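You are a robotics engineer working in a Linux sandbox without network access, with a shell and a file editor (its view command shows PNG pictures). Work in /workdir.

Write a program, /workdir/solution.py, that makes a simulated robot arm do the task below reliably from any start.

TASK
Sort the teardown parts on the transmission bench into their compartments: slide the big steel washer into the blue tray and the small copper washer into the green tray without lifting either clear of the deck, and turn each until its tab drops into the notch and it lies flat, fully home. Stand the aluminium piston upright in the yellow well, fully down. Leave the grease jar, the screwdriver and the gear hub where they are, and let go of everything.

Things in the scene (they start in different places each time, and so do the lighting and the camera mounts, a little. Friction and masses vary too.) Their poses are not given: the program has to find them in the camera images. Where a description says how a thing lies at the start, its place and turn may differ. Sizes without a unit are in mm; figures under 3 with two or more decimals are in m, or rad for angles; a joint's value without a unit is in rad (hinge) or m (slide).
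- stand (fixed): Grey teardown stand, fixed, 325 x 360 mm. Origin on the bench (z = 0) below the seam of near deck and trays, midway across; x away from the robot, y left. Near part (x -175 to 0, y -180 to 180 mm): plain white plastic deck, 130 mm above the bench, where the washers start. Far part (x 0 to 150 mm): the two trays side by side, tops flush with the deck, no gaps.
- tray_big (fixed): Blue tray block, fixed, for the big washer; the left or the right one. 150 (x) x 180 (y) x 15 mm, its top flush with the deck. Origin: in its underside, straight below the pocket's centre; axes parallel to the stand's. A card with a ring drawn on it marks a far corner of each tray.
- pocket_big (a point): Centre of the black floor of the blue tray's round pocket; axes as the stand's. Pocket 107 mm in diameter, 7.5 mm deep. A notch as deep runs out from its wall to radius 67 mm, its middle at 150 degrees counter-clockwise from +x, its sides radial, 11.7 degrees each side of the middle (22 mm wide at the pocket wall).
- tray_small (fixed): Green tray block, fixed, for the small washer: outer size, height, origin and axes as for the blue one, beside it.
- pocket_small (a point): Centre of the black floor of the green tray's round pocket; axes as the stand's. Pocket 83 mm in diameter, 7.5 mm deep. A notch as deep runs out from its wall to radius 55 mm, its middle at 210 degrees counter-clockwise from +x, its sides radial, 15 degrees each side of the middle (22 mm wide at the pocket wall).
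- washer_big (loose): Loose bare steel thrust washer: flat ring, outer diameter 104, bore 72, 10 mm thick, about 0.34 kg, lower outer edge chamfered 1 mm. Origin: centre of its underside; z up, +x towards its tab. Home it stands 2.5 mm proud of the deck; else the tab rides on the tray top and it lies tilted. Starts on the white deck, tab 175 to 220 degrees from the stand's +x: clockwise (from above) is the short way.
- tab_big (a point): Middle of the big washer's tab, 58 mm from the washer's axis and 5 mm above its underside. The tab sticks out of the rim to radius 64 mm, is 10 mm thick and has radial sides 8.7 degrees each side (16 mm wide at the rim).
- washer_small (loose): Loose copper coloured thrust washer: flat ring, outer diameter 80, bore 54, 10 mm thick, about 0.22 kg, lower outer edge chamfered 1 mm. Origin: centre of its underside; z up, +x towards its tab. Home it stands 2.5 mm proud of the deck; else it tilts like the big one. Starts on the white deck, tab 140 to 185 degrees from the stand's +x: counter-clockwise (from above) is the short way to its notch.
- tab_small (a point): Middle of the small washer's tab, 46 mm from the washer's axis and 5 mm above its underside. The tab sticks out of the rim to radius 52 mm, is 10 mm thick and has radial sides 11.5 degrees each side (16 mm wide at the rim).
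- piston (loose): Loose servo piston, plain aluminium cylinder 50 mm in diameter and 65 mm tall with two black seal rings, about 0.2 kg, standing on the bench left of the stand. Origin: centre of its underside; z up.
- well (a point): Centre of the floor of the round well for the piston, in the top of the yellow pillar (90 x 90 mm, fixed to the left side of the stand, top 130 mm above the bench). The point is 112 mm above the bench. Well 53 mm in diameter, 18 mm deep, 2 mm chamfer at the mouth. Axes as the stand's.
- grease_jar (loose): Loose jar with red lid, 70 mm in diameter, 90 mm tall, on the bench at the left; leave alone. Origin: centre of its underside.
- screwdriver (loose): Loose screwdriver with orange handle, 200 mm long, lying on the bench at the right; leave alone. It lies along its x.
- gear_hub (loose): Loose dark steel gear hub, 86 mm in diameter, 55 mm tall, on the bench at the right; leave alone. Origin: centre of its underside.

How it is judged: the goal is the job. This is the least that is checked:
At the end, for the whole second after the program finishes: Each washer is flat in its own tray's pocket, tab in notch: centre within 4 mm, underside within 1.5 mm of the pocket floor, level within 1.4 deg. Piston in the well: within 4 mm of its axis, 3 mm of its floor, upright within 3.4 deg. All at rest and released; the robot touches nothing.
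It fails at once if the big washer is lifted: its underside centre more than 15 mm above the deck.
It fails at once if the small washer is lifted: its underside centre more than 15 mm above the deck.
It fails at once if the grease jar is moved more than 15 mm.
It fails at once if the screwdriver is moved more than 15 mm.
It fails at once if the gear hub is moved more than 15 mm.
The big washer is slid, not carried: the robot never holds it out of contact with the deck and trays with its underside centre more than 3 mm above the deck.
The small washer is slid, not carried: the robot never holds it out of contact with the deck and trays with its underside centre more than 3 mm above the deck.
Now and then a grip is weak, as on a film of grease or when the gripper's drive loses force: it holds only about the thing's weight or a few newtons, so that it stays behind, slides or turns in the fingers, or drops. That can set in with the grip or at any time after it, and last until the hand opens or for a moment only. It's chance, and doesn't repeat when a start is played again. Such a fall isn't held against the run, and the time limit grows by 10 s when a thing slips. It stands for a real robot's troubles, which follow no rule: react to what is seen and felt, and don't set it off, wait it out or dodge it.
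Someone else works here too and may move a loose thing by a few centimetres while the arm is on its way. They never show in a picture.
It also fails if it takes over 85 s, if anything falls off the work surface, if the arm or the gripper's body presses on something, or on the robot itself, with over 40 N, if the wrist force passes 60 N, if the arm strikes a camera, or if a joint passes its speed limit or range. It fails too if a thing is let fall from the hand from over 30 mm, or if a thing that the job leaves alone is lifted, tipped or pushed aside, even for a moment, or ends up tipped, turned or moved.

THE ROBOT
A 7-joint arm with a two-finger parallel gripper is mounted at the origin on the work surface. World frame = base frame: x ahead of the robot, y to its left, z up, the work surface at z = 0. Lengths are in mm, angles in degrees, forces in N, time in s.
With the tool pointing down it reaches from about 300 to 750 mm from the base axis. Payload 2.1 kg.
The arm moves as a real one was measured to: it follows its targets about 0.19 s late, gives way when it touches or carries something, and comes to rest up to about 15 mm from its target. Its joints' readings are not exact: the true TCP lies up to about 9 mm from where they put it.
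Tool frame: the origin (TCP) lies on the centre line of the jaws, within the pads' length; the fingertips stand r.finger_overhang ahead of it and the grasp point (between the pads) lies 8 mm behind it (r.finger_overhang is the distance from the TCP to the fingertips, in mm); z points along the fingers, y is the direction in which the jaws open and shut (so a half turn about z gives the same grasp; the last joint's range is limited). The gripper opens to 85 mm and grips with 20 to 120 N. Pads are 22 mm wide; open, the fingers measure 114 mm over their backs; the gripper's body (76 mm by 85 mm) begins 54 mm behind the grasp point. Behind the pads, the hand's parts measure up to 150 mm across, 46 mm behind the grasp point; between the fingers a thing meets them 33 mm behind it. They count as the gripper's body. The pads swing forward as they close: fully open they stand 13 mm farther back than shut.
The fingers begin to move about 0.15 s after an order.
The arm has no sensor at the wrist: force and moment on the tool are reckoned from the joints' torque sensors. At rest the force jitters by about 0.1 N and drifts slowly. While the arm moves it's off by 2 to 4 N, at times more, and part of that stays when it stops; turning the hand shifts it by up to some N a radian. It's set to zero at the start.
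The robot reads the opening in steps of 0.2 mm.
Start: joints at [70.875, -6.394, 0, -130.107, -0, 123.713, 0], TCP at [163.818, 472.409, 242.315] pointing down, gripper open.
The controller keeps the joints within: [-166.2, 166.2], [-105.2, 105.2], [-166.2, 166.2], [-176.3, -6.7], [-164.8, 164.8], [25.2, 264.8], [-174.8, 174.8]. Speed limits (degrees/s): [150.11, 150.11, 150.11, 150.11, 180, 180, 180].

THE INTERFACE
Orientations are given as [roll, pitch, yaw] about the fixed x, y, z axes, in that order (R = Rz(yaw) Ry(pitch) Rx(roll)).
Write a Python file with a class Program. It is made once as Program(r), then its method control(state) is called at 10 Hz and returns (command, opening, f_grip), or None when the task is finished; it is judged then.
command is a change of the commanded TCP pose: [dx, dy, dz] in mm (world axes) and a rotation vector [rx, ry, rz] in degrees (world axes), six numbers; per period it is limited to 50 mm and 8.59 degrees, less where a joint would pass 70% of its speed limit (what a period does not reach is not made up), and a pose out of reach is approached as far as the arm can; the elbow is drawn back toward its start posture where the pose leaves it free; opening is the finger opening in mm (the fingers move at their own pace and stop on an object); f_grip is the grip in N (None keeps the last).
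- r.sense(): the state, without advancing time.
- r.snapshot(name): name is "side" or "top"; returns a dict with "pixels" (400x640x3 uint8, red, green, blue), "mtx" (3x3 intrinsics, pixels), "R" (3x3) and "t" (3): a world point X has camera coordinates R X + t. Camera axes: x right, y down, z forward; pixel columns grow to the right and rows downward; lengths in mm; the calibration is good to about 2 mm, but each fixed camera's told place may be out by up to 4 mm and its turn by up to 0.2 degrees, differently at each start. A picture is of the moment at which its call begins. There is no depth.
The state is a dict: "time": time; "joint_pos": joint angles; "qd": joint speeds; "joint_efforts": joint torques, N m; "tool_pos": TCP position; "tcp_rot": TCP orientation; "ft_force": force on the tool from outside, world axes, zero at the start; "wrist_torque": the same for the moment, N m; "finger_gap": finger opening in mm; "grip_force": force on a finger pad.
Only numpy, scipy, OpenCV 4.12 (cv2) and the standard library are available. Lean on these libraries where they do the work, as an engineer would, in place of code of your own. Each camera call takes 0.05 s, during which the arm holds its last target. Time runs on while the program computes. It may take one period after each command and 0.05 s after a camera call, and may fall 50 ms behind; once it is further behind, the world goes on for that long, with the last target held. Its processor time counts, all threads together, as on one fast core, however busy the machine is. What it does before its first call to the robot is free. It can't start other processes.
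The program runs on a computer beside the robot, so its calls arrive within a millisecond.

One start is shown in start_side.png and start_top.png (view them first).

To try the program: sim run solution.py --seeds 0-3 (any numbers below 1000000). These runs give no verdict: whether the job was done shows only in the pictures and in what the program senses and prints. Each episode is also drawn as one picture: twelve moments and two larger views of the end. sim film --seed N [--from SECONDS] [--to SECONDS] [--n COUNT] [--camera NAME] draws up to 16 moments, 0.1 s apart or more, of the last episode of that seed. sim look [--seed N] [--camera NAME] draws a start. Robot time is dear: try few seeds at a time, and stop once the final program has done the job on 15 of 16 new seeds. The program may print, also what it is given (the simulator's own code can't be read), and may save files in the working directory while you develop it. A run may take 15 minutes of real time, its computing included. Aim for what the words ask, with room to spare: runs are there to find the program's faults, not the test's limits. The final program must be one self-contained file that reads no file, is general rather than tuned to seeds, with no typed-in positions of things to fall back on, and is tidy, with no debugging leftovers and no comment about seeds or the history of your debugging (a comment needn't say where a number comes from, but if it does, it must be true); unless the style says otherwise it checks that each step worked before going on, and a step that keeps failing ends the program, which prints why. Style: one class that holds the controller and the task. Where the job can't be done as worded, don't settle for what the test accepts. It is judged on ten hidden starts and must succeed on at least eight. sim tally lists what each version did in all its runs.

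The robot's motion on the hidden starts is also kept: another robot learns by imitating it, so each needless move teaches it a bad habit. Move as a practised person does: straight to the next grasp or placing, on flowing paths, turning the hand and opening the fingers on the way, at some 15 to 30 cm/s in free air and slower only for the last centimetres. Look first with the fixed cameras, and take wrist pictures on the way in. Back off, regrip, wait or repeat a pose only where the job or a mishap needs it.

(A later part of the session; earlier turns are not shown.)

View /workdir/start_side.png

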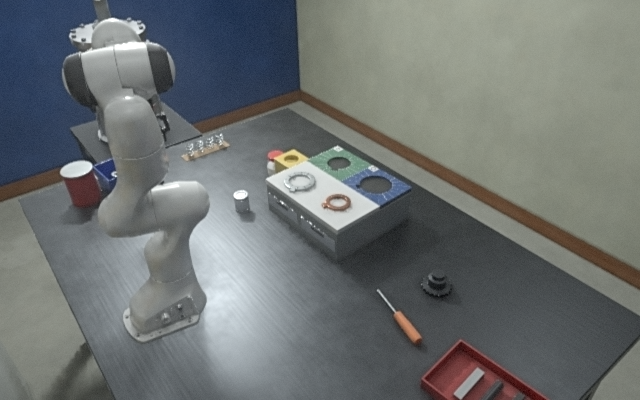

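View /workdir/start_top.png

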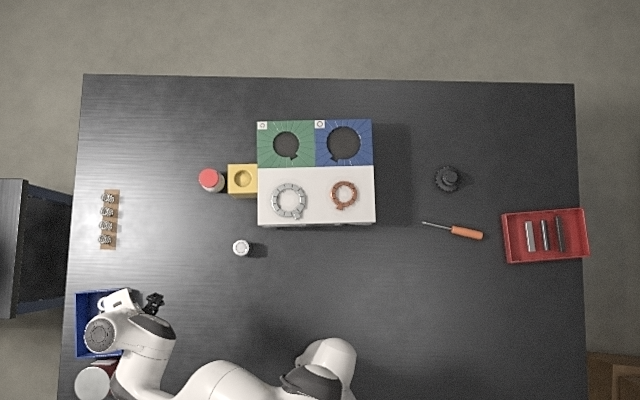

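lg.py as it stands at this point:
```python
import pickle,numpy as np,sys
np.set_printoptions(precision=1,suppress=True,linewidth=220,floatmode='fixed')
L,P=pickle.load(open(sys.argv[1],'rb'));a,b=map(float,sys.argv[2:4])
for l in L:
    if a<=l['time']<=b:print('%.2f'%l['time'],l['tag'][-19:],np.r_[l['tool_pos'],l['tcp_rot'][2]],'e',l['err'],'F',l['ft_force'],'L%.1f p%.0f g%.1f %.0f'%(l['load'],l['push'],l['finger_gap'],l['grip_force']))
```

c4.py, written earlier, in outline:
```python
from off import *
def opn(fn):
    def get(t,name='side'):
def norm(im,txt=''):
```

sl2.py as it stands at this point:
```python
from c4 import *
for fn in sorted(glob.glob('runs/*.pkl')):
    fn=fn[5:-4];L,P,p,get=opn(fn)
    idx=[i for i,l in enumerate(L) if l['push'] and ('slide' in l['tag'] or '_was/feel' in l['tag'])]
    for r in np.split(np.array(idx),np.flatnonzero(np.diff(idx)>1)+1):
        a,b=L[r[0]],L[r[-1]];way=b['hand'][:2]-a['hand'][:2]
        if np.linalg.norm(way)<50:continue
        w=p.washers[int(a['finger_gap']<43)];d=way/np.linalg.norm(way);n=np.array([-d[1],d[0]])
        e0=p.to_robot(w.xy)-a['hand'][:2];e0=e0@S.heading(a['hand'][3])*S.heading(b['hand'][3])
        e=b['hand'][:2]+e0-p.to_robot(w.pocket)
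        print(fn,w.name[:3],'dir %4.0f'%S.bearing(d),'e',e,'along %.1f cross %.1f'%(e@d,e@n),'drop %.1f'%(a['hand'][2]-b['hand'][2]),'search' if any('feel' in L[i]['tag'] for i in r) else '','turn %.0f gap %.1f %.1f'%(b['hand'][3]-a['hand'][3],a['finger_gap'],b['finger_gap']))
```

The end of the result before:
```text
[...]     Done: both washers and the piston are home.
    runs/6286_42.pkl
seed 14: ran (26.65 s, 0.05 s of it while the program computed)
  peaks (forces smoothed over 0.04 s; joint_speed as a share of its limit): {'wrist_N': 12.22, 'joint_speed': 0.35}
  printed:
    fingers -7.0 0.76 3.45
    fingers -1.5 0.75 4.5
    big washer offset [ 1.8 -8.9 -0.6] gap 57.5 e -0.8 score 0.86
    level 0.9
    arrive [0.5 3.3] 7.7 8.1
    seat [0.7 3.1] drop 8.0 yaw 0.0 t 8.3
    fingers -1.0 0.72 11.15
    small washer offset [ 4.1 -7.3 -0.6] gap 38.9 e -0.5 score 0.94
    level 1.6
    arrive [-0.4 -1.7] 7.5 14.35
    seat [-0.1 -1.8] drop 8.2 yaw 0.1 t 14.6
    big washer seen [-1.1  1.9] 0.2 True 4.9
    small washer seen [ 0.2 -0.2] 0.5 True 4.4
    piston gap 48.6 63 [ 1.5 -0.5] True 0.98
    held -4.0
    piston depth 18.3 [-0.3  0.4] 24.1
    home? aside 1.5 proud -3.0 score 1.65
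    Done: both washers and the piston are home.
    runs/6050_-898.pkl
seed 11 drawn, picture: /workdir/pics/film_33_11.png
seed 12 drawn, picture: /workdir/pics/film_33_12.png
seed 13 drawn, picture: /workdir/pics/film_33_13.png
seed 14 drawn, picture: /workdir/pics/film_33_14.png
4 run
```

```bash
cd /workdir && python3 lg.py runs/6211_-962.pkl 22.8 46 | awk 'NR<80 || NR%2==0'; python3 lg.py runs/6105_993.pkl 13 15; sim film --seed 11 --from 24 --to 45 --n 16 --camera side
```

```text
22.85 _pis/insert_pi/wait [591.6 171.6 196.8 -36.5] e [ 1.7  3.1 -0.5 -0.0  0.2  0.2] F [-1.2  0.7 -1.3] L-2.7 p0 g48.6 62
22.95 _pis/insert_pi/wait [603.1 153.2 196.1 -36.5] e [ 2.2  2.6  0.1 -0.0  0.2  0.2] F [-0.2  1.1 -0.9] L-2.3 p0 g48.6 62
23.05 _pis/insert_pi/wait [612.4 138.8 194.8 -36.5] e [ 2.4  2.1  0.9 -0.0  0.2  0.2] F [-1.5  0.5 -0.9] L-2.3 p0 g48.6 62
23.15 _pis/insert_pi/wait [618.5 129.4 192.1 -36.4] e [ 2.7  1.5  1.3 -0.1  0.2  0.2] F [-0.4  0.7 -0.4] L-1.8 p0 g48.6 62
23.25 _pis/insert_pi/wait [621.1 124.3 188.1 -36.3] e [ 3.6  1.0  1.4  0.0 -0.1  0.1] F [-0.9  1.1 -0.5] L-1.9 p0 g48.6 62
23.35 _pis/insert_pi/wait [621.6 123.5 184.6 -36.3] e [ 4.3 -0.1  1.5  0.1 -0.3  0.0] F [-1.1  2.5 -1.1] L-2.5 p0 g48.6 62
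23.50 insert_pi/lower_unt [622.2 126.1 182.8 -36.1] e [ 3.9 -2.9  1.5  0.1 -0.4 -0.2] F [-1.4  1.7 -1.4] L0.0 p0 g48.6 62
23.60 insert_pi/lower_unt [622.9 127.4 183.5 -36.0] e [ 3.3 -4.2  0.8  0.1 -0.3 -0.3] F [-1.2  1.4 -1.5] L-0.0 p0 g48.6 62
23.70 insert_pi/lower_unt [623.8 127.3 184.4 -36.0] e [ 2.7 -4.3 -0.1  0.0 -0.2 -0.2] F [-1.0  2.1 -1.2] L0.1 p0 g48.6 62
23.80 insert_pi/lower_unt [624.2 125.8 184.4 -36.1] e [ 2.8 -3.3 -0.4 -0.0 -0.2 -0.1] F [-1.5  1.5 -1.1] L0.2 p0 g48.6 62
23.90 insert_pi/lower_unt [624.9 124.2 183.2 -36.3] e [ 2.4 -1.8 -1.0 -0.1 -0.2  0.1] F [-1.2  1.2 -1.4] L-0.1 p0 g48.6 62
24.00 insert_pi/lower_unt [625.9 123.3 180.4 -36.4] e [ 1.3 -1.0 -1.4 -0.1 -0.1  0.2] F [-1.2  1.6 -0.4] L0.6 p0 g48.6 62
24.10 insert_pi/lower_unt [626.4 123.4 176.4 -36.4] e [ 0.9 -1.1 -0.9 -0.2 -0.1  0.2] F [-1.1  1.5 -1.1] L-0.0 p0 g48.6 62
24.20 t_pi/feel_arou/wait [626.7 123.8 174.1 -36.4] e [ 0.5 -1.5  0.0 -0.2 -0.0  0.1] F [-2.4  1.2  6.3] L7.3 p9 g48.6 63
24.35 t_pi/feel_arou/wait [626.8 123.8 174.1 -36.4] e [ 0.5 -1.5  0.0 -0.2 -0.0  0.1] F [-2.7  0.9  7.9] L8.9 p9 g48.6 63
24.45 t_pi/feel_arou/wait [626.9 123.7 174.1 -36.4] e [ 0.4 -1.4  0.0 -0.3 -0.0  0.1] F [-3.2  1.9  6.6] L7.7 p10 g48.6 63
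24.55 t_pi/feel_arou/wait [627.0 123.6 174.2 -36.3] e [ 0.4 -1.4  0.0 -0.3 -0.0  0.1] F [-2.6  2.1  4.5] L5.5 p10 g48.6 63
24.65 t_pi/feel_arou/wait [627.5 123.6 174.2 -36.3] e [ 0.4 -1.5  0.0 -0.2  0.0  0.1] F [-3.3  1.7  4.6] L5.6 p11 g48.6 63
24.75 t_pi/feel_arou/wait [628.8 123.3 174.0 -36.3] e [-0.2 -1.4  0.0 -0.2  0.1  0.0] F [-3.4  1.7  3.9] L4.9 p12 g48.6 63
24.85 t_pi/feel_arou/wait [630.0 123.0 173.7 -36.3] e [-0.7 -1.4  0.0 -0.2  0.1  0.0] F [-2.5  0.8  2.5] L3.6 p12 g48.6 63
24.95 t_pi/feel_arou/wait [630.3 123.1 173.3 -36.2] e [-0.5 -1.6  0.0 -0.2  0.1 -0.0] F [-2.4 -0.2  3.9] L5.0 p13 g48.6 63
25.05 t_pi/feel_arou/wait [630.2 123.6 173.3 -35.9] e [-0.3 -1.4  0.0 -0.0  0.1 -0.3] F [-1.0 -1.9  6.6] L7.7 p13 g48.6 63
25.15 t_pi/feel_arou/wait [630.2 124.1 173.5 -35.7] e [-0.5 -0.5  0.0  0.2  0.2 -0.6] F [-1.5 -3.1  6.7] L7.7 p14 g48.6 63
25.25 t_pi/feel_arou/wait [630.3 124.3 173.5 -35.7] e [-0.7  0.9  0.0  0.3  0.2 -0.6] F [-1.8 -4.3  6.9] L8.0 p14 g48.6 63
25.35 t_pi/feel_arou/wait [630.3 124.2 173.5 -35.7] e [-0.9  2.4  0.0  0.3  0.2 -0.5] F [-1.9 -4.0  6.7] L7.7 p14 g48.6 63
25.45 t_pi/feel_arou/wait [630.0 124.1 173.5 -35.8] e [-1.5  3.1  0.0  0.2  0.3 -0.4] F [-0.6 -3.0  6.4] L7.5 p14 g48.6 63
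25.55 t_pi/feel_arou/wait [629.6 124.1 173.6 -35.9] e [-2.7  3.1  0.0  0.1  0.6 -0.3] F [-0.2 -2.9  7.0] L8.0 p14 g48.6 63
25.65 t_pi/feel_arou/wait [629.1 124.6 173.8 -36.0] e [-4.0  2.4  0.0 -0.0  0.8 -0.3] F [ 2.0 -2.2  7.2] L8.2 p14 g48.6 63
25.75 t_pi/feel_arou/wait [628.7 124.7 174.0 -36.0] e [-5.1  2.0  0.0 -0.1  0.9 -0.2] F [ 3.3 -1.0  6.0] L7.1 p14 g48.6 63
25.85 t_pi/feel_arou/wait [628.8 124.4 174.0 -36.1] e [-5.9  1.4  0.0 -0.1  0.9 -0.2] F [3.7 1.2 5.2] L6.2 p14 g48.6 63
25.95 t_pi/feel_arou/wait [628.8 124.1 173.9 -36.1] e [-5.9 -0.0  0.0 -0.2  0.9 -0.1] F [4.0 2.8 4.8] L5.9 p14 g48.6 63
26.05 t_pi/feel_arou/wait [628.8 123.9 173.9 -36.1] e [-5.7 -1.9  0.0 -0.3  0.9 -0.1] F [3.2 2.6 4.9] L6.0 p14 g48.6 63
26.15 t_pi/feel_arou/wait [628.9 123.8 173.8 -36.2] e [-5.4 -3.4  0.0 -0.3  0.8 -0.1] F [2.6 2.9 4.9] L6.0 p14 g48.6 63
26.25 t_pi/feel_arou/wait [629.1 123.6 173.8 -36.2] e [-4.6 -4.0  0.0 -0.4  0.8 -0.1] F [0.4 2.1 5.7] L6.8 p14 g48.6 63
26.35 t_pi/feel_arou/wait [629.5 123.5 173.6 -36.2] e [-3.1 -3.8  0.0 -0.3  0.6 -0.0] F [-0.6  2.1  5.7] L6.7 p14 g48.6 63
26.45 t_pi/feel_arou/wait [630.0 123.3 173.4 -36.2] e [-1.4 -3.4  0.0 -0.3  0.2 -0.0] F [-1.1  2.5  5.8] L6.9 p14 g48.6 63
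26.55 t_pi/feel_arou/wait [630.3 123.5 173.3 -36.2] e [ 0.2 -3.2  0.0 -0.2 -0.1 -0.0] F [-1.4  1.1  5.9] L6.9 p14 g48.6 63
26.65 t_pi/feel_arou/wait [630.2 123.9 173.3 -36.1] e [ 1.1 -2.5  0.0 -0.1 -0.1 -0.1] F [-1.0 -1.2  7.3] L8.4 p14 g48.6 63
26.75 t_pi/feel_arou/wait [630.2 124.2 173.4 -36.1] e [ 1.0 -0.8  0.0  0.2 -0.1 -0.2] F [-1.3 -2.0  8.7] L9.8 p14 g48.6 63
26.85 t_pi/feel_arou/wait [630.2 124.6 173.5 -36.1] e [ 0.7  1.3  0.0  0.3 -0.0 -0.1] F [-1.1 -2.6  9.4] L10.4 p14 g48.6 63
26.95 t_pi/feel_arou/wait [630.1 125.3 173.7 -36.2] e [ 0.4  2.6  0.0  0.3 -0.0 -0.1] F [ 0.0 -2.2  6.8] L7.8 p14 g48.6 63
27.05 t_pi/feel_arou/wait [629.5 125.9 173.7 -36.1] e [-0.1  2.8  0.0  0.2  0.0 -0.1] F [ 0.6 -0.4  6.8] L7.9 p14 g48.6 63
27.15 t_pi/feel_arou/wait [627.7 126.9 173.8 -36.0] e [-0.5  1.8  0.0  0.2  0.2 -0.2] F [ 1.4 -0.1  6.8] L7.8 p14 g48.6 63
27.25 t_pi/feel_arou/wait [625.2 128.0 174.0 -36.0] e [-0.7  0.4  0.0  0.1  0.3 -0.3] F [2.3 0.5 7.1] L8.1 p14 g48.6 63
27.35 t_pi/feel_arou/wait [622.5 128.2 174.1 -35.9] e [-0.1 -0.2  0.0  0.1  0.2 -0.3] F [1.3 2.6 5.9] L7.0 p14 g48.6 63
27.45 t_pi/feel_arou/wait [621.6 126.7 174.1 -36.0] e [-0.2 -0.0  0.0  0.1  0.1 -0.2] F [0.3 4.4 6.4] L7.5 p14 g48.6 63
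27.55 t_pi/feel_arou/wait [622.0 124.6 174.0 -36.3] e [-0.5 -0.2  0.0 -0.0  0.1  0.0] F [-1.0  4.5  7.0] L8.0 p14 g48.6 63
27.65 t_pi/feel_arou/wait [622.5 122.1 174.1 -36.5] e [-0.7 -0.6  0.0 -0.0  0.1  0.3] F [-1.3  3.3  7.8] L8.9 p14 g48.6 63
27.75 t_pi/feel_arou/wait [623.1 120.0 174.2 -36.7] e [-0.8 -0.9  0.0 -0.1  0.1  0.5] F [-1.5  3.5  4.9] L6.0 p14 g48.6 63
27.85 t_pi/feel_arou/wait [623.5 119.3 174.2 -36.8] e [ 0.1 -1.2  0.0 -0.0 -0.1  0.5] F [-2.3  2.4  5.6] L6.7 p14 g48.6 63
27.95 t_pi/feel_arou/wait [624.0 119.5 174.1 -36.8] e [ 2.1 -1.2  0.0  0.1 -0.5  0.5] F [-4.1  1.3  6.5] L7.6 p14 g48.6 63
28.05 t_pi/feel_arou/wait [625.5 119.6 174.1 -36.7] e [ 3.7 -0.9  0.0  0.1 -0.8  0.5] F [-3.7  1.4  6.6] L7.7 p14 g48.6 63
28.15 t_pi/feel_arou/wait [628.2 120.1 174.0 -36.7] e [ 3.5 -1.0  0.0  0.1 -0.6  0.5] F [-3.3  0.4  7.6] L8.7 p14 g48.6 63
28.25 t_pi/feel_arou/wait [629.5 121.4 173.7 -36.6] e [ 3.3 -0.9  0.0  0.1 -0.6  0.4] F [-2.3 -0.9  7.3] L8.4 p14 g48.6 63
28.35 t_pi/feel_arou/wait [629.4 123.3 173.5 -36.4] e [ 3.2 -0.1  0.0  0.1 -0.5  0.1] F [-0.6 -0.6  6.2] L7.3 p14 g48.6 63
28.45 t_pi/feel_arou/wait [629.3 126.0 173.6 -36.1] e [ 3.0  0.5  0.0  0.0 -0.5 -0.1] F [-2.4 -0.8  5.9] L7.0 p14 g48.6 63
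28.55 t_pi/feel_arou/wait [629.5 128.1 173.6 -36.0] e [ 2.2  1.0  0.0 -0.0 -0.3 -0.3] F [-3.2 -1.1  8.2] L9.3 p14 g48.6 63
28.65 t_pi/feel_arou/wait [629.5 128.5 173.6 -36.0] e [ 0.7  1.8  0.0 -0.1 -0.1 -0.3] F [-0.8 -0.5  7.5] L8.5 p14 g48.6 63
28.75 t_pi/feel_arou/wait [628.9 128.4 173.8 -36.0] e [-1.5  1.7  0.0 -0.2  0.4 -0.3] F [0.9 0.8 7.3] L8.3 p14 g48.6 63
28.85 t_pi/feel_arou/wait [627.0 128.7 174.0 -36.0] e [-3.1  1.0  0.0 -0.3  0.6 -0.2] F [1.7 0.8 6.8] L7.9 p14 g48.6 63
28.95 t_pi/feel_arou/wait [624.2 128.6 174.1 -36.0] e [-3.1  0.5  0.0 -0.3  0.5 -0.2] F [0.4 1.2 6.6] L7.6 p14 g48.6 63
29.05 t_pi/feel_arou/wait [622.6 127.8 174.2 -36.0] e [-2.7 -0.3  0.0 -0.3  0.5 -0.2] F [0.1 2.3 6.2] L7.3 p14 g48.6 63
29.15 t_pi/feel_arou/wait [622.8 126.4 174.2 -36.2] e [-2.7 -1.9  0.0 -0.3  0.4 -0.1] F [-1.9  4.1  7.1] L8.1 p14 g48.6 63
29.25 t_pi/feel_arou/wait [623.1 124.4 174.2 -36.4] e [-2.7 -3.5  0.0 -0.3  0.4  0.1] F [-1.6  3.9  7.6] L8.7 p14 g48.6 63
29.35 t_pi/feel_arou/wait [623.4 122.6 174.2 -36.5] e [-2.4 -4.5  0.0 -0.3  0.4  0.3] F [-1.1  3.7  6.8] L7.9 p14 g48.6 63
29.45 t_pi/feel_arou/wait [623.3 122.3 174.2 -36.5] e [-1.2 -4.4  0.0 -0.2  0.2  0.3] F [-1.3  1.4  6.4] L7.5 p14 g48.6 63
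29.55 t_pi/feel_arou/wait [623.7 122.5 174.1 -36.5] e [ 0.2 -2.4  0.0 -0.1 -0.2  0.2] F [-1.8  0.5  7.2] L8.3 p14 g48.6 63
29.65 t_pi/feel_arou/wait [624.0 122.5 174.0 -36.4] e [ 1.6 -0.2  0.0  0.0 -0.5  0.1] F [-3.4  0.5  7.7] L8.8 p14 g48.6 63
29.75 t_pi/feel_arou/wait [624.1 122.5 173.9 -36.4] e [ 2.4  1.1  0.0  0.1 -0.5  0.1] F [-4.1  0.0  7.8] L8.8 p14 g48.6 63
29.85 ace_pis/let_go/wait [624.1 122.5 173.9 -36.4] e [ 0.0  0.0  0.0  0.1 -0.5 -0.0] F [-4.2  0.0  7.7] L8.8 p0 g48.6 63
29.95 ace_pis/let_go/wait [624.1 122.5 173.9 -36.4] e [ 0.0  0.0  0.0  0.1 -0.5 -0.0] F [-4.2  0.0  7.8] L8.9 p0 g48.6 63
30.05 ace_pis/let_go/wait [624.1 122.5 174.1 -36.4] e [-0.0  0.0 -0.1  0.1 -0.5 -0.0] F [-2.0  1.4  0.8] L1.9 p0 g54.4 0
30.15 ace_pis/let_go/wait [624.2 122.5 174.1 -36.4] e [-0.0  0.0 -0.2  0.1 -0.5 -0.0] F [-1.2  1.8  0.8] L1.9 p0 g68.7 0
30.25 ace_pis/let_go/wait [624.2 122.5 174.3 -36.4] e [-0.1 -0.0 -0.3  0.1 -0.5 -0.0] F [-2.3  1.1  0.6] L1.6 p0 g82.2 0
30.35 _pis/find_agai/wait [624.9 122.7 176.4 -36.4] e [-0.8 -0.2 -1.1  0.0 -0.3 -0.0] F [-2.2  0.9 -0.2] L0.9 p0 g85.1 0
30.45 _pis/find_agai/wait [626.0 123.0 183.8 -36.4] e [-1.9 -0.5 -0.6  0.0 -0.4 -0.0] F [-0.2  0.9 -0.4] L0.7 p0 g85.1 0
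30.55 _pis/find_agai/wait [627.2 123.4 196.4 -36.4] e [-3.1 -0.8  0.9 -0.0 -0.3 -0.0] F [-0.2  2.1  0.0] L1.1 p0 g85.1 0
30.65 _pis/find_agai/wait [627.3 124.1 210.2 -36.3] e [-3.4 -1.2  0.9 -0.1 -0.2 -0.1] F [-0.4  1.3  0.7] L1.8 p0 g85.1 0
30.75 _pis/find_agai/wait [625.9 126.6 220.0 -36.3] e [-4.3 -1.9 -1.8 -0.2  0.3 -0.1] F [-0.7  1.6  1.4] L2.5 p0 g85.1 0
30.85 _pis/find_agai/wait [619.6 131.6 223.5 -36.3] e [-3.8 -2.3 -4.3 -0.2  0.4 -0.1] F [-0.6  0.2  1.8] L2.9 p0 g85.1 0
31.05 _pis/find_agai/wait [592.4 153.2 219.9 -36.2] e [-1.3 -4.2 -0.7  0.2 -0.7 -0.1] F [-1.0  0.5  1.0] L2.0 p0 g85.1 0
31.25 _pis/find_agai/wait [555.2 187.0 217.7 -36.1] e [-2.1 -7.7  1.5  0.2 -1.0 -0.3] F [-1.2  0.8 -0.4] L0.7 p0 g85.1 0
31.45 _pis/find_agai/wait [512.5 219.7 220.0 -36.0] e [-0.1 -7.9 -0.8  0.3 -0.8 -0.3] F [-0.7  1.4  0.9] L1.9 p0 g85.1 0
31.65 _pis/find_agai/wait [470.1 248.0 221.5 -36.0] e [ 1.5 -3.7 -2.3  0.5 -0.5 -0.4] F [0.0 1.0 0.9] L2.0 p0 g85.1 0
31.85 _pis/find_agai/wait [431.5 275.3 221.0 -36.0] e [ 1.8 -0.5 -1.7  0.4 -0.3 -0.3] F [-1.1  1.2  1.2] L2.3 p0 g85.1 0
32.05 _pis/find_agai/wait [406.0 293.2 220.6 -36.1] e [ 2.2  1.7 -1.3  0.4 -0.2 -0.3] F [-1.3  1.5  0.2] L1.3 p0 g85.1 0
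32.25 _pis/find_agai/wait [398.7 297.9 220.5 -36.2] e [ 1.1  3.7 -1.1  0.5 -0.1 -0.2] F [-0.7  1.4 -0.0] L1.1 p0 g85.1 0
32.55 _pist/approach/wait [399.7 296.5 220.5 -36.5] e [-0.4  5.4 -1.2  0.4 -0.1  0.1] F [-1.3  1.6  0.3] L1.3 p0 g85.1 0
32.75 _pist/approach/wait [402.7 293.1 220.3 -37.0] e [-0.8  6.6 -0.9  0.4 -0.2  0.3] F [-1.4  1.7  0.9] L1.9 p0 g85.1 0
33.00 _pist/approach/wait [422.2 279.3 220.8 -40.2] e [ 2.3  2.0 -1.5 -0.1 -0.2  0.1] F [-1.8  2.1  1.0] L2.0 p0 g85.1 0
33.20 _pist/approach/wait [457.1 253.9 222.1 -45.3] e [ 2.9 -1.5 -2.8 -0.4  0.2  0.1] F [-1.9  3.1  0.4] L1.5 p0 g85.1 0
33.40 _pist/approach/wait [502.4 215.7 221.6 -51.4] e [-2.3  3.8 -2.3 -0.4  0.5  0.3] F [-0.8  2.3  0.0] L1.1 p0 g85.1 0
33.65 _pist/approach/wait [548.3 176.1 219.7 -58.1] e [ 2.2  2.2 -0.5  0.0  0.3 -0.3] F [-1.2  2.7  0.8] L1.8 p0 g85.1 0
33.85 _pist/approach/wait [586.4 144.2 219.9 -63.9] e [ 1.8  3.4 -0.8 -0.1  0.3 -0.0] F [0.2 1.7 2.3] L3.4 p0 g85.1 0
34.05 take_pist/lower_unt [611.4 122.8 207.8 -67.3] e [ 1.0  5.0  0.1 -0.2  0.1 -0.1] F [-0.3  0.3  1.0] L0.0 p0 g85.1 0
34.30 take_pist/lower_unt [621.7 121.1 198.1 -68.5] e [-1.1  0.1  4.7  0.0 -0.1 -0.1] F [-0.7  2.6 -0.1] L-0.6 p0 g85.1 0
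34.50 take_pist/lower_unt [620.2 122.3 195.2 -68.6] e [ 0.4 -1.1  0.5  0.0 -0.3 -0.0] F [-0.8  2.3  1.5] L0.7 p0 g85.1 0
34.70 take_pist/lower_unt [619.2 121.7 184.1 -68.6] e [ 1.4 -0.5 -2.2  0.1 -0.3 -0.0] F [-1.2  2.3  0.6] L-0.1 p0 g85.1 0
34.90 pist/fingers_s/wait [623.9 123.2 177.1 -68.5] e [-3.3 -2.2 -6.9 -0.1  0.6 -0.1] F [0.4 2.9 5.1] L4.3 p0 g85.1 2
35.15 pist/fingers_s/wait [626.0 124.0 177.1 -68.5] e [-5.5 -2.9 -8.3 -0.2  1.0 -0.1] F [ 2.5  4.9 10.1] L9.3 p0 g79.5 5
35.35 take_pist/fingers_s [636.2 128.6 184.8 -68.3] e [-15.6  -7.6 -15.9  -0.7   2.8  -0.3] F [ 9.6  6.1 10.0] L9.3 p0 g51.1 8
35.55 ace_pis/let_go/wait [637.7 129.9 186.2 -68.3] e [ 0.0  0.0  0.0 -0.8  3.1 -0.0] F [ 9.2  7.2 10.7] L9.9 p0 g46.2 8
35.75 ace_pis/let_go/wait [636.6 130.7 187.0 -68.2] e [ 1.1 -0.8 -0.9 -0.6  1.5 -0.1] F [1.5 0.7 2.2] L1.5 p0 g52.0 1
35.95 ace_pis/let_go/wait [634.3 129.8 178.4 -68.1] e [ 3.4  0.2  7.8  0.3 -1.9 -0.2] F [-0.4  1.3  0.5] L-0.3 p0 g79.9 0
36.15 _pis/find_agai/wait [637.9 130.1 182.5 -68.1] e [-0.2 -0.1 12.9  0.5 -1.7 -0.2] F [-0.9  0.8 -2.4] L-3.1 p0 g85.1 0
36.35 _pis/find_agai/wait [639.5 131.9 210.1 -68.2] e [-2.1 -1.7 13.3  0.3 -1.1 -0.1] F [0.0 1.4 0.7] L-0.0 p0 g85.1 0
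36.55 _pis/find_agai/wait [632.0 138.9 227.4 -68.3] e [-2.9 -2.6  4.6 -0.0 -0.3  0.0] F [0.2 2.0 0.8] L0.1 p0 g85.1 0
36.75 _pis/find_agai/wait [604.4 156.8 224.8 -68.3] e [-1.0 -2.1  7.1  0.3 -1.5  0.0] F [ 0.7  0.8 -0.3] L-1.0 p0 g85.1 0
36.95 _pis/find_agai/wait [566.1 188.9 222.7 -68.1] e [-2.2 -5.8  9.2  0.4 -1.8 -0.1] F [ 0.1  1.8 -0.5] L-1.2 p0 g85.1 0
37.15 _pis/find_agai/wait [521.3 221.6 225.7 -68.0] e [ 0.4 -8.0  6.2  0.4 -1.5 -0.2] F [0.2 1.7 0.6] L-0.1 p0 g85.1 0
37.35 _pis/find_agai/wait [476.8 248.4 228.3 -68.0] e [ 2.6 -4.4  3.7  0.5 -1.2 -0.3] F [0.4 1.5 0.7] L0.0 p0 g85.1 0
37.55 _pis/find_agai/wait [436.7 272.9 228.2 -68.0] e [ 2.2  0.2  3.8  0.6 -0.9 -0.3] F [-0.1  2.0  0.9] L0.2 p0 g85.1 0
37.75 _pis/find_agai/wait [408.3 290.9 228.2 -68.0] e [ 2.6  2.4  3.8  0.5 -0.7 -0.2] F [-0.9  2.3 -0.7] L-1.5 p0 g85.1 0
37.95 _pis/find_agai/wait [398.3 296.4 229.1 -68.1] e [ 2.2  4.4  3.0  0.5 -0.5 -0.1] F [-0.8  0.7  0.6] L-0.1 p0 g85.1 0
38.25 _pist/approach/wait [398.5 296.2 229.3 -68.2] e [ 1.3  5.1  2.8  0.5 -0.5 -0.0] F [-1.0  1.7  0.3] L-0.4 p0 g85.1 0
38.45 _pist/approach/wait [402.1 292.8 229.9 -68.3] e [ 0.3  6.3  1.9  0.4 -0.4  0.3] F [-1.5  2.9  0.3] L-0.4 p0 g85.1 0
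38.70 _pist/approach/wait [422.0 278.1 230.0 -65.9] e [ 2.9  2.6  0.1 -0.1 -0.4  0.6] F [-1.1  2.9  0.9] L0.2 p0 g85.1 0
38.90 _pist/approach/wait [455.3 251.3 228.1 -61.6] e [ 4.8  0.2 -0.9 -0.2 -0.3  0.4] F [-1.7  3.2  0.9] L0.2 p0 g85.1 0
39.10 _pist/approach/wait [500.8 213.4 224.9 -57.0] e [-0.7  4.9 -0.8 -0.4  0.1  0.6] F [-1.1  2.1  1.5] L0.7 p0 g85.1 0
39.35 _pist/approach/wait [549.0 174.6 220.2 -51.3] e [ 1.3  2.2  0.5 -0.0  0.4  0.8] F [-1.4  2.1  0.8] L0.1 p0 g85.1 0
39.55 _pist/approach/wait [586.9 142.1 219.0 -46.7] e [ 1.0  3.5  0.4 -0.1  0.3  0.7] F [-0.7  1.7  1.0] L0.3 p0 g85.1 0
39.75 take_pist/lower_unt [612.4 119.8 207.5 -43.9] e [ 0.2  5.4  0.9 -0.3  0.2  0.8] F [-0.9  1.2  0.3] L0.0 p0 g85.1 0
40.00 take_pist/lower_unt [622.7 118.2 197.9 -42.4] e [-1.5 -0.1  4.8 -0.1 -0.0  0.4] F [-0.4  1.8  1.1] L0.4 p0 g85.1 0
40.20 take_pist/lower_unt [621.0 120.6 194.8 -42.2] e [ 0.3 -2.5  0.9 -0.1 -0.2  0.1] F [-0.9  1.8  0.8] L0.1 p0 g85.1 0
40.40 take_pist/lower_unt [619.9 119.9 183.6 -42.2] e [ 1.4 -1.9 -1.8 -0.0 -0.2  0.1] F [-1.6  1.6  2.1] L0.8 p0 g85.1 0
40.60 pist/fingers_s/wait [619.9 119.0 169.7 -42.2] e [ 1.3 -1.0  0.5  0.1 -0.3  0.1] F [-0.0  1.2  1.7] L0.6 p0 g85.1 0
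40.85 pist/fingers_s/wait [620.3 119.0 166.7 -42.2] e [ 0.9 -1.0  2.1  0.0 -0.3  0.1] F [-0.5  2.6  2.6] L1.6 p0 g79.5 1
41.05 take_pist/fingers_s [623.5 124.0 170.4 -41.8] e [-2.2 -6.0 -1.6 -0.3  0.4 -0.2] F [0.9 4.7 4.0] L2.9 p0 g51.1 2
41.25 ace_pis/let_go/wait [624.5 124.0 172.2 -41.9] e [ 0.0  0.0  0.0 -0.3  0.6 -0.0] F [0.5 3.5 3.4] L2.3 p0 g46.0 2
41.45 ace_pis/let_go/wait [624.2 124.3 172.8 -41.8] e [ 0.4 -0.3 -0.6 -0.4  0.4 -0.0] F [-0.5  1.2  0.6] L-0.5 p0 g52.0 0
41.65 ace_pis/let_go/wait [621.9 124.3 172.8 -41.6] e [ 2.7 -0.2 -0.6 -0.1 -0.1 -0.2] F [-1.0  1.5  0.3] L-0.8 p0 g79.9 0
41.85 _pis/find_agai/wait [624.3 124.5 180.9 -41.7] e [ 0.3 -0.4  0.5  0.0 -0.2 -0.2] F [-1.7  1.5  0.2] L-0.8 p0 g85.1 0
42.05 _pis/find_agai/wait [626.2 125.9 205.0 -41.7] e [-1.9 -1.6  4.9  0.0 -0.1 -0.1] F [-0.6  1.8 -0.3] L-1.3 p0 g85.1 0
42.25 _pis/find_agai/wait [618.5 133.3 220.8 -41.9] e [-2.2 -2.7 -1.6 -0.2  0.4 -0.0] F [1.1 1.2 1.8] L0.7 p0 g85.1 0
42.45 _pis/find_agai/wait [592.1 152.2 218.7 -41.9] e [-0.5 -2.2  0.5  0.0 -0.6  0.0] F [0.5 0.5 0.9] L-0.2 p0 g85.1 0
42.65 _pis/find_agai/wait [554.7 185.8 215.8 -41.7] e [-1.3 -5.8  3.4  0.2 -0.8 -0.2] F [-0.8  1.4 -0.4] L-1.5 p0 g85.1 0
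42.85 _pis/find_agai/wait [511.3 220.0 217.8 -41.6] e [ 1.1 -7.9  1.4  0.2 -0.7 -0.3] F [-0.2  1.1 -0.3] L-1.4 p0 g85.1 0
43.05 _pis/find_agai/wait [468.8 248.3 219.8 -41.6] e [ 2.7 -4.0 -0.6  0.3 -0.4 -0.3] F [-1.6  1.4 -0.3] L-1.4 p0 g85.1 0
43.25 _pis/find_agai/wait [431.2 273.6 219.7 -41.6] e [ 2.2  0.5 -0.4  0.4 -0.2 -0.3] F [-0.2  0.7  0.9] L-0.2 p0 g85.1 0
43.45 _pis/find_agai/wait [406.6 290.4 219.4 -41.6] e [ 2.6  2.7 -0.1  0.3 -0.1 -0.2] F [-1.4  1.1  0.4] L-0.7 p0 g85.1 0
43.65 _pis/find_agai/wait [400.1 294.8 219.5 -41.7] e [ 1.5  4.2 -0.2  0.4 -0.0 -0.1] F [-1.0  1.2  0.3] L-0.8 p0 g85.1 0
13.00 wash/slide_was/wait [691.3 160.9 143.4   1.6] e [ 0.4  2.1  0.0  0.2 -0.1  0.4] F [-4.0 -0.8  6.7] L6.3 p12 g38.9 30
13.10 wash/slide_was/wait [696.1 164.2 143.4   2.4] e [-0.6  2.2  0.0  0.2 -0.1  0.4] F [-5.0 -0.3  7.2] L6.8 p12 g38.9 30
13.20 wash/slide_was/wait [699.1 166.1 143.4   2.9] e [-1.6  2.2  0.0  0.1 -0.1  0.4] F [-4.2 -0.5  6.7] L6.4 p12 g38.9 30
13.30 wash/slide_was/wait [700.9 167.2 143.4   3.1] e [-2.2  2.1  0.0  0.1 -0.0  0.3] F [-5.2 -0.4  6.3] L5.9 p11 g38.9 30
13.40 wash/slide_was/wait [701.9 168.3 143.4   3.2] e [-2.3  1.9  0.0  0.1  0.1  0.3] F [-3.6 -1.1  5.7] L5.3 p11 g38.9 30
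13.50 wash/slide_was/wait [702.4 169.3 143.4   3.2] e [-1.8  1.9  0.0  0.0  0.1  0.2] F [-3.1 -1.6  5.4] L5.1 p11 g38.9 31
13.60 wash/slide_was/wait [702.4 169.8 143.4   3.3] e [-1.0  2.0  0.0  0.0  0.1  0.1] F [-1.7 -1.5  4.6] L4.2 p12 g38.9 31
13.70 _was/feel_arou/wait [702.3 169.9 143.4   3.4] e [-0.7  2.1  0.0  0.1  0.1 -0.0] F [-2.0 -1.3  4.7] L4.3 p12 g38.9 31
13.80 _was/feel_arou/wait [702.3 169.9 143.3   3.5] e [-0.7  2.1  0.0  0.1  0.2 -0.0] F [-1.9 -1.1  5.2] L4.8 p12 g38.9 31
13.90 _was/feel_arou/wait [702.3 170.0 143.3   3.5] e [-0.6  2.1  0.0  0.2  0.2 -0.1] F [-1.7 -1.1  6.0] L5.6 p11 g38.9 31
14.00 _was/feel_arou/wait [702.3 170.0 143.2   3.5] e [-0.7  2.1  0.0  0.3  0.2 -0.1] F [-1.3 -1.6  6.8] L6.4 p11 g38.9 31
14.10 _was/feel_arou/wait [702.3 170.0 143.2   3.4] e [-1.3  2.2  0.0  0.2  0.2  0.0] F [-1.5 -1.8  7.7] L7.4 p11 g38.9 31
14.20 _was/feel_arou/wait [702.2 170.0 143.2   3.4] e [-2.3  2.4  0.0  0.1  0.3  0.0] F [-1.0 -2.0  7.2] L6.8 p10 g38.9 31
14.30 _was/feel_arou/wait [702.0 170.1 143.3   3.4] e [-3.5  2.6  0.0  0.0  0.5 -0.0] F [ 0.1 -1.2  6.5] L6.1 p10 g38.9 31
14.40 _was/feel_arou/wait [700.4 171.1 142.2   3.5] e [-3.0  1.6  0.0 -0.2  0.4 -0.1] F [-0.6 -0.1  0.5] L0.2 p10 g38.9 31
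14.50 feel_arou/sink/wait [697.2 172.0 137.4   3.7] e [ 0.0  0.0  0.0 -0.3  0.0 -0.0] F [2.5 0.6 0.5] L0.1 p6 g38.9 31
14.60 wash/slide_was/wait [697.2 170.8 135.6   3.9] e [ 0.0  0.0  0.0 -0.4  0.1 -0.0] F [1.3 3.3 1.9] L1.5 p5 g38.9 31
14.70 wash/slide_was/wait [697.3 170.8 135.6   3.9] e [-0.1  0.0  0.0 -0.3  0.1  0.0] F [0.7 2.5 0.9] L0.5 p6 g38.9 31
14.80 at_wash/let_go/wait [697.3 170.8 135.5   4.0] e [ 0.0  0.0  0.0 -0.1  0.2 -0.0] F [0.7 2.3 1.7] L1.3 p0 g38.9 31
14.90 at_wash/let_go/wait [697.3 170.8 135.4   4.0] e [-0.0 -0.0  0.1 -0.0  0.2 -0.0] F [0.3 2.2 1.6] L1.2 p0 g38.9 31
15.00 at_wash/let_go/wait [697.5 170.8 135.6   4.0] e [-0.2  0.0 -0.1 -0.0  0.2  0.0] F [-0.4  1.9 -0.2] L-0.6 p0 g38.9 31
picture: /workdir/pics/part_1_11.png
```

```bash
cd /workdir && cat > pv.py <<'E'
from c4 import *
L,P,p,get=opn('6211_-962');T=[];U=[]
for t in(23.4,24.2,32.3,38.1,44.2):
    v=get(t);T.append(norm(ele(p,v,p.well,150,(70,70),.5),'%.1f'%p.now))
for t in(0,32.3,38.1,44.2,45.2):
    v=get(t,'top');im=norm(p.sample(v,S.grid(p.well,70,.5),150. if t else 130.)[::-1,::-1],'%.1f'%p.now);cv2.circle(im,(140,140),53,(255,0,0));U.append(im)
    print(p.find_piston(v),p.piston.xy-p.well,p.piston.top)
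print(p.cameras['top'].eye,p.well,p.to_robot(p.well))
cv2.imwrite('pics/a.png',np.vstack([np.hstack(T),np.hstack(U)])[...,::-1])
E
python3 pv.py
```

View /workdir/pics/a.png

```text
True [-273.1  311.6] 65.0
True [-5.1 -2.9] 190.5
True [-3.9 -5.8] 190.5
True [-4.0 -3.9] 190.5
True [-4.0 -3.9] 190.5
[-324.9   58.6 1662.7] [-30.2 225.8] [622.9 131.5]
```

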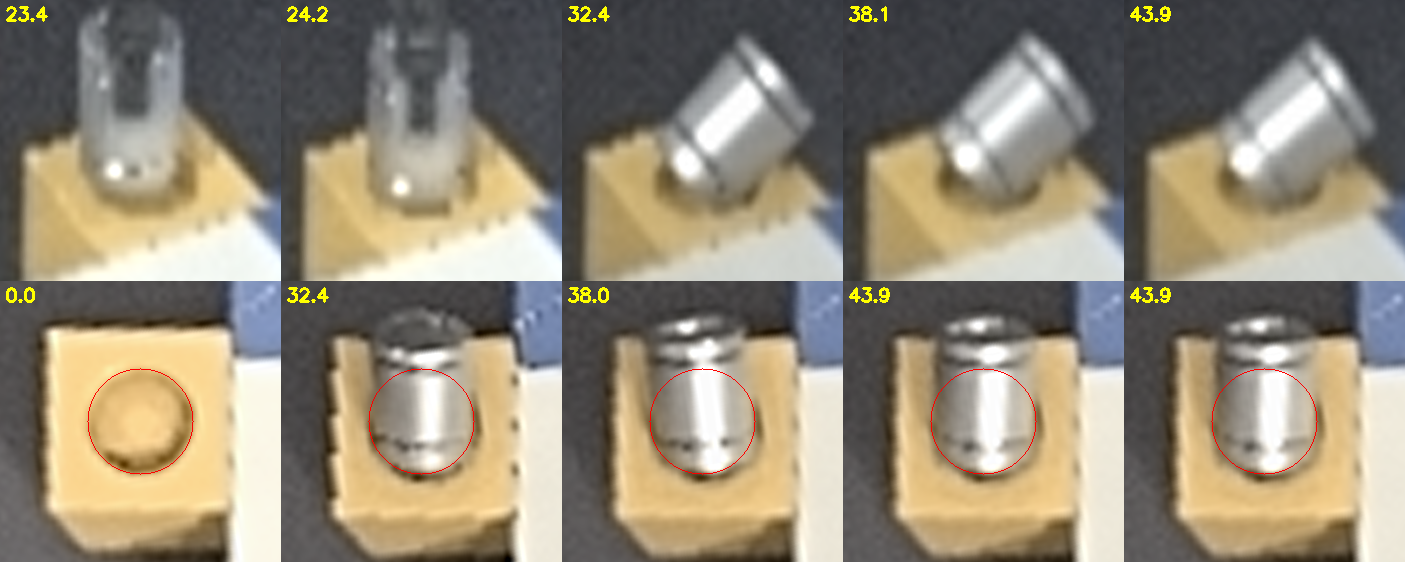

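```bash
cd /workdir && cat > ps2.py <<'E'
from c4 import *
A=S.ACROSS
def top_h(p,side,xy,z,aside,c=14,w=7):
    heights=np.arange(-50,50,.5);rims=p.edge_strength(p.elevation(side,xy,z+heights),0)
    columns=np.flatnonzero(abs(abs(A-aside)-c)<w);st=(side.eye[2]-z)/np.linalg.norm(side.eye[:2]-xy)
    b=np.round(2*st*np.sqrt(25**2-(A[columns]-aside)**2)).astype(int);rows=np.flatnonzero(abs(heights)<25)[:,None]
    s=(rims[rows+b,columns]+rims[rows-b,columns]).mean(1);return heights[rows[s.argmax(),0]],s.max()
def foot(p,side,xy,z,aside):
    heights=np.arange(-60,30,.5);im=cv2.GaussianBlur(p.elevation(side,xy,z+heights),(0,0),2)
    y=(np.minimum(im[...,0],im[...,1])-im[...,2])/im.mean(2);g=-np.gradient(y,axis=0)
    columns=np.flatnonzero(abs(A-aside)<20);st=(side.eye[2]-z)/np.linalg.norm(side.eye[:2]-xy)
    b=np.round(2*st*np.sqrt(25**2-(A[columns]-aside)**2)).astype(int);rows=np.flatnonzero(abs(heights+8)<25)[:,None]
    s=g[rows-b,columns].mean(1);return heights[rows[s.argmax(),0]],s.max()
for fn in sorted(glob.glob('runs/*.pkl')):
    fn=fn[5:-4];L,P,p,get=opn(fn);Ts=np.array([l['time'] for l in L])
    H=45;sq=np.vstack([S.straight_edge(*e) for e in(((H,-H),(H,H)),((H,H),(-H,H)),((-H,H),(-H,-H)),((-H,-H),(H,-H)))])
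    ft=p.fit_outline(p.cameras['top'],sq,130.,(*p.well,0),(6,4));fs=p.fit_outline(p.cameras['side'],sq,130.,(*p.well,0),(8,5,4))
    hh=S.heading(p.facing_yaw(p.well)-p.stand[2])
    print(fn,'well',p.well,'top',ft-[*p.well,0],'side',fs-[*p.well,0],'lat %.1f'%((fs[:2]-p.well)@hh),end=' ')
    idx=[i for i,l in enumerate(L) if 'insert_pi' in l['tag'] or 't_pi/feel' in l['tag']]
    for name,st,c in P[2:-2]:
        i=abs(Ts-st['time']).argmin()
        if name=='side' and i in idx and st['finger_gap']>45:
            l=L[i];p.bias[:]=0;p.bias[7:]=l['tool_pos']-l['hand'][:3];p.read(st);v=p.view('side',c);xy=p.to_stand(p.hand[:2])
            a=p.sight_piston(v,xy,p.hand[2]-44)
            h=S.heading(p.facing_yaw(p.well));end=L[idx[-1]+2];e=end['hand'][:2]-p.to_robot(p.well)
            print('| resid %.1f'%(e@h+a),'top %.1f %.2f'%top_h(p,v,xy,p.hand[2]+21,a,19,4),'foot %.1f %.3f'%foot(p,v,xy,p.hand[2]-44,a),end=' ')
    print('| home %.1f'%p.sight_piston(p.view('side',P[-1][2]),p.well,120))
E
python3 ps2.py
```

```text
5548_602 well [-29.9 225.2] top [ 0.4 -0.0  0.5] side [-0.5 -0.4  0.6] lat -0.1 | resid -1.5 top -3.0 1.46 foot -3.5 0.021 | home -0.5
5621_-600 well [-29.6 225.8] top [ 0.7 -0.5  0.4] side [0.0 0.7 0.1] lat -0.3 | resid -0.3 top -1.5 1.29 foot -2.0 0.014 | home -1.0
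5687_-729 well [-30.4 225.6] top [0.8 0.0 0.1] side [ 0.9  1.2 -0.0] lat 0.1 | resid -0.7 top -3.5 1.67 foot -2.0 0.014 | home -0.5
5776_462 well [-30.0 225.5] top [ 0.3 -0.2  0.4] side [0.2 0.9 0.8] lat -0.2 | resid -0.4 top -3.5 1.12 foot -1.5 0.010 | home -2.0
5792_-1093 well [-30.0 226.1] top [ 0.3 -0.1  0.0] side [ 0.5 -0.2  0.7] lat 0.5 | home 2.0
5909_-1437 well [-30.7 225.8] top [0.9 0.0 0.3] side [ 0.2 -0.1  0.2] lat 0.2 | resid -0.0 top -4.5 1.66 foot -4.0 0.019 | home -1.0
5920_521 well [-30.2 225.7] top [ 0.7 -0.3  0.3] side [1.1 0.9 0.1] lat 0.5 | resid -1.4 top -3.5 1.40 foot -3.5 0.015 | home 0.0
5934_-691 well [-28.9 225.6] top [0.8 0.1 0.2] side [ 3.9  4.1 -0.0] lat 0.5 | home 0.0
5934_-963 well [-30.5 225.8] top [ 0.8  0.0 -0.0] side [ 0.4  0.6 -0.2] lat -0.1 | resid 0.9 top -5.5 1.41 foot -3.0 0.013 | home 0.5
5978_-771 well [-30.1 226.1] top [ 0.6 -0.1  0.1] side [ 0.3 -0.3 -0.4] lat 0.4 | resid -1.3 top -3.5 1.36 foot 0.0 0.011 | home -1.5
6050_-898 well [-30.0 225.9] top [ 0.9 -0.1  0.2] side [-0.0 -1.3  0.2] lat 0.8 | resid -0.5 top -1.5 1.58 foot -2.0 0.017 | home 1.5
6105_993 well [-30.2 225.4] top [0.6 0.3 0.5] side [0.1 0.4 0.2] lat -0.1 | resid -0.2 top -5.0 1.30 foot -3.0 0.017 | home 1.5
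6149_-664 well [-29.6 226.0] top [ 0.1  0.2 -0.1] side [ 0.1 -3.5 -0.0] lat 2.2 | resid -0.4 top -5.5 1.71 foot -14.5 0.009 | home 0.5
6211_-962 well [-30.2 225.8] top [0.6 0.1 0.3] side [ 3.3 -0.3  0.3] lat 3.0 | resid -2.6 top -2.5 1.43 foot -2.0 0.013 | resid -3.6 top -1.5 1.31 foot 2.0 0.011 | home 19.5
6286_42 well [-30.6 226.1] top [ 0.5 -0.2  0.2] side [ 0.5 -0.9  0.1] lat 0.9 | resid -0.2 top -2.0 1.29 foot 2.0 0.009 | resid 0.3 top -3.5 1.40 foot 5.5 0.006 | home 0.5
```

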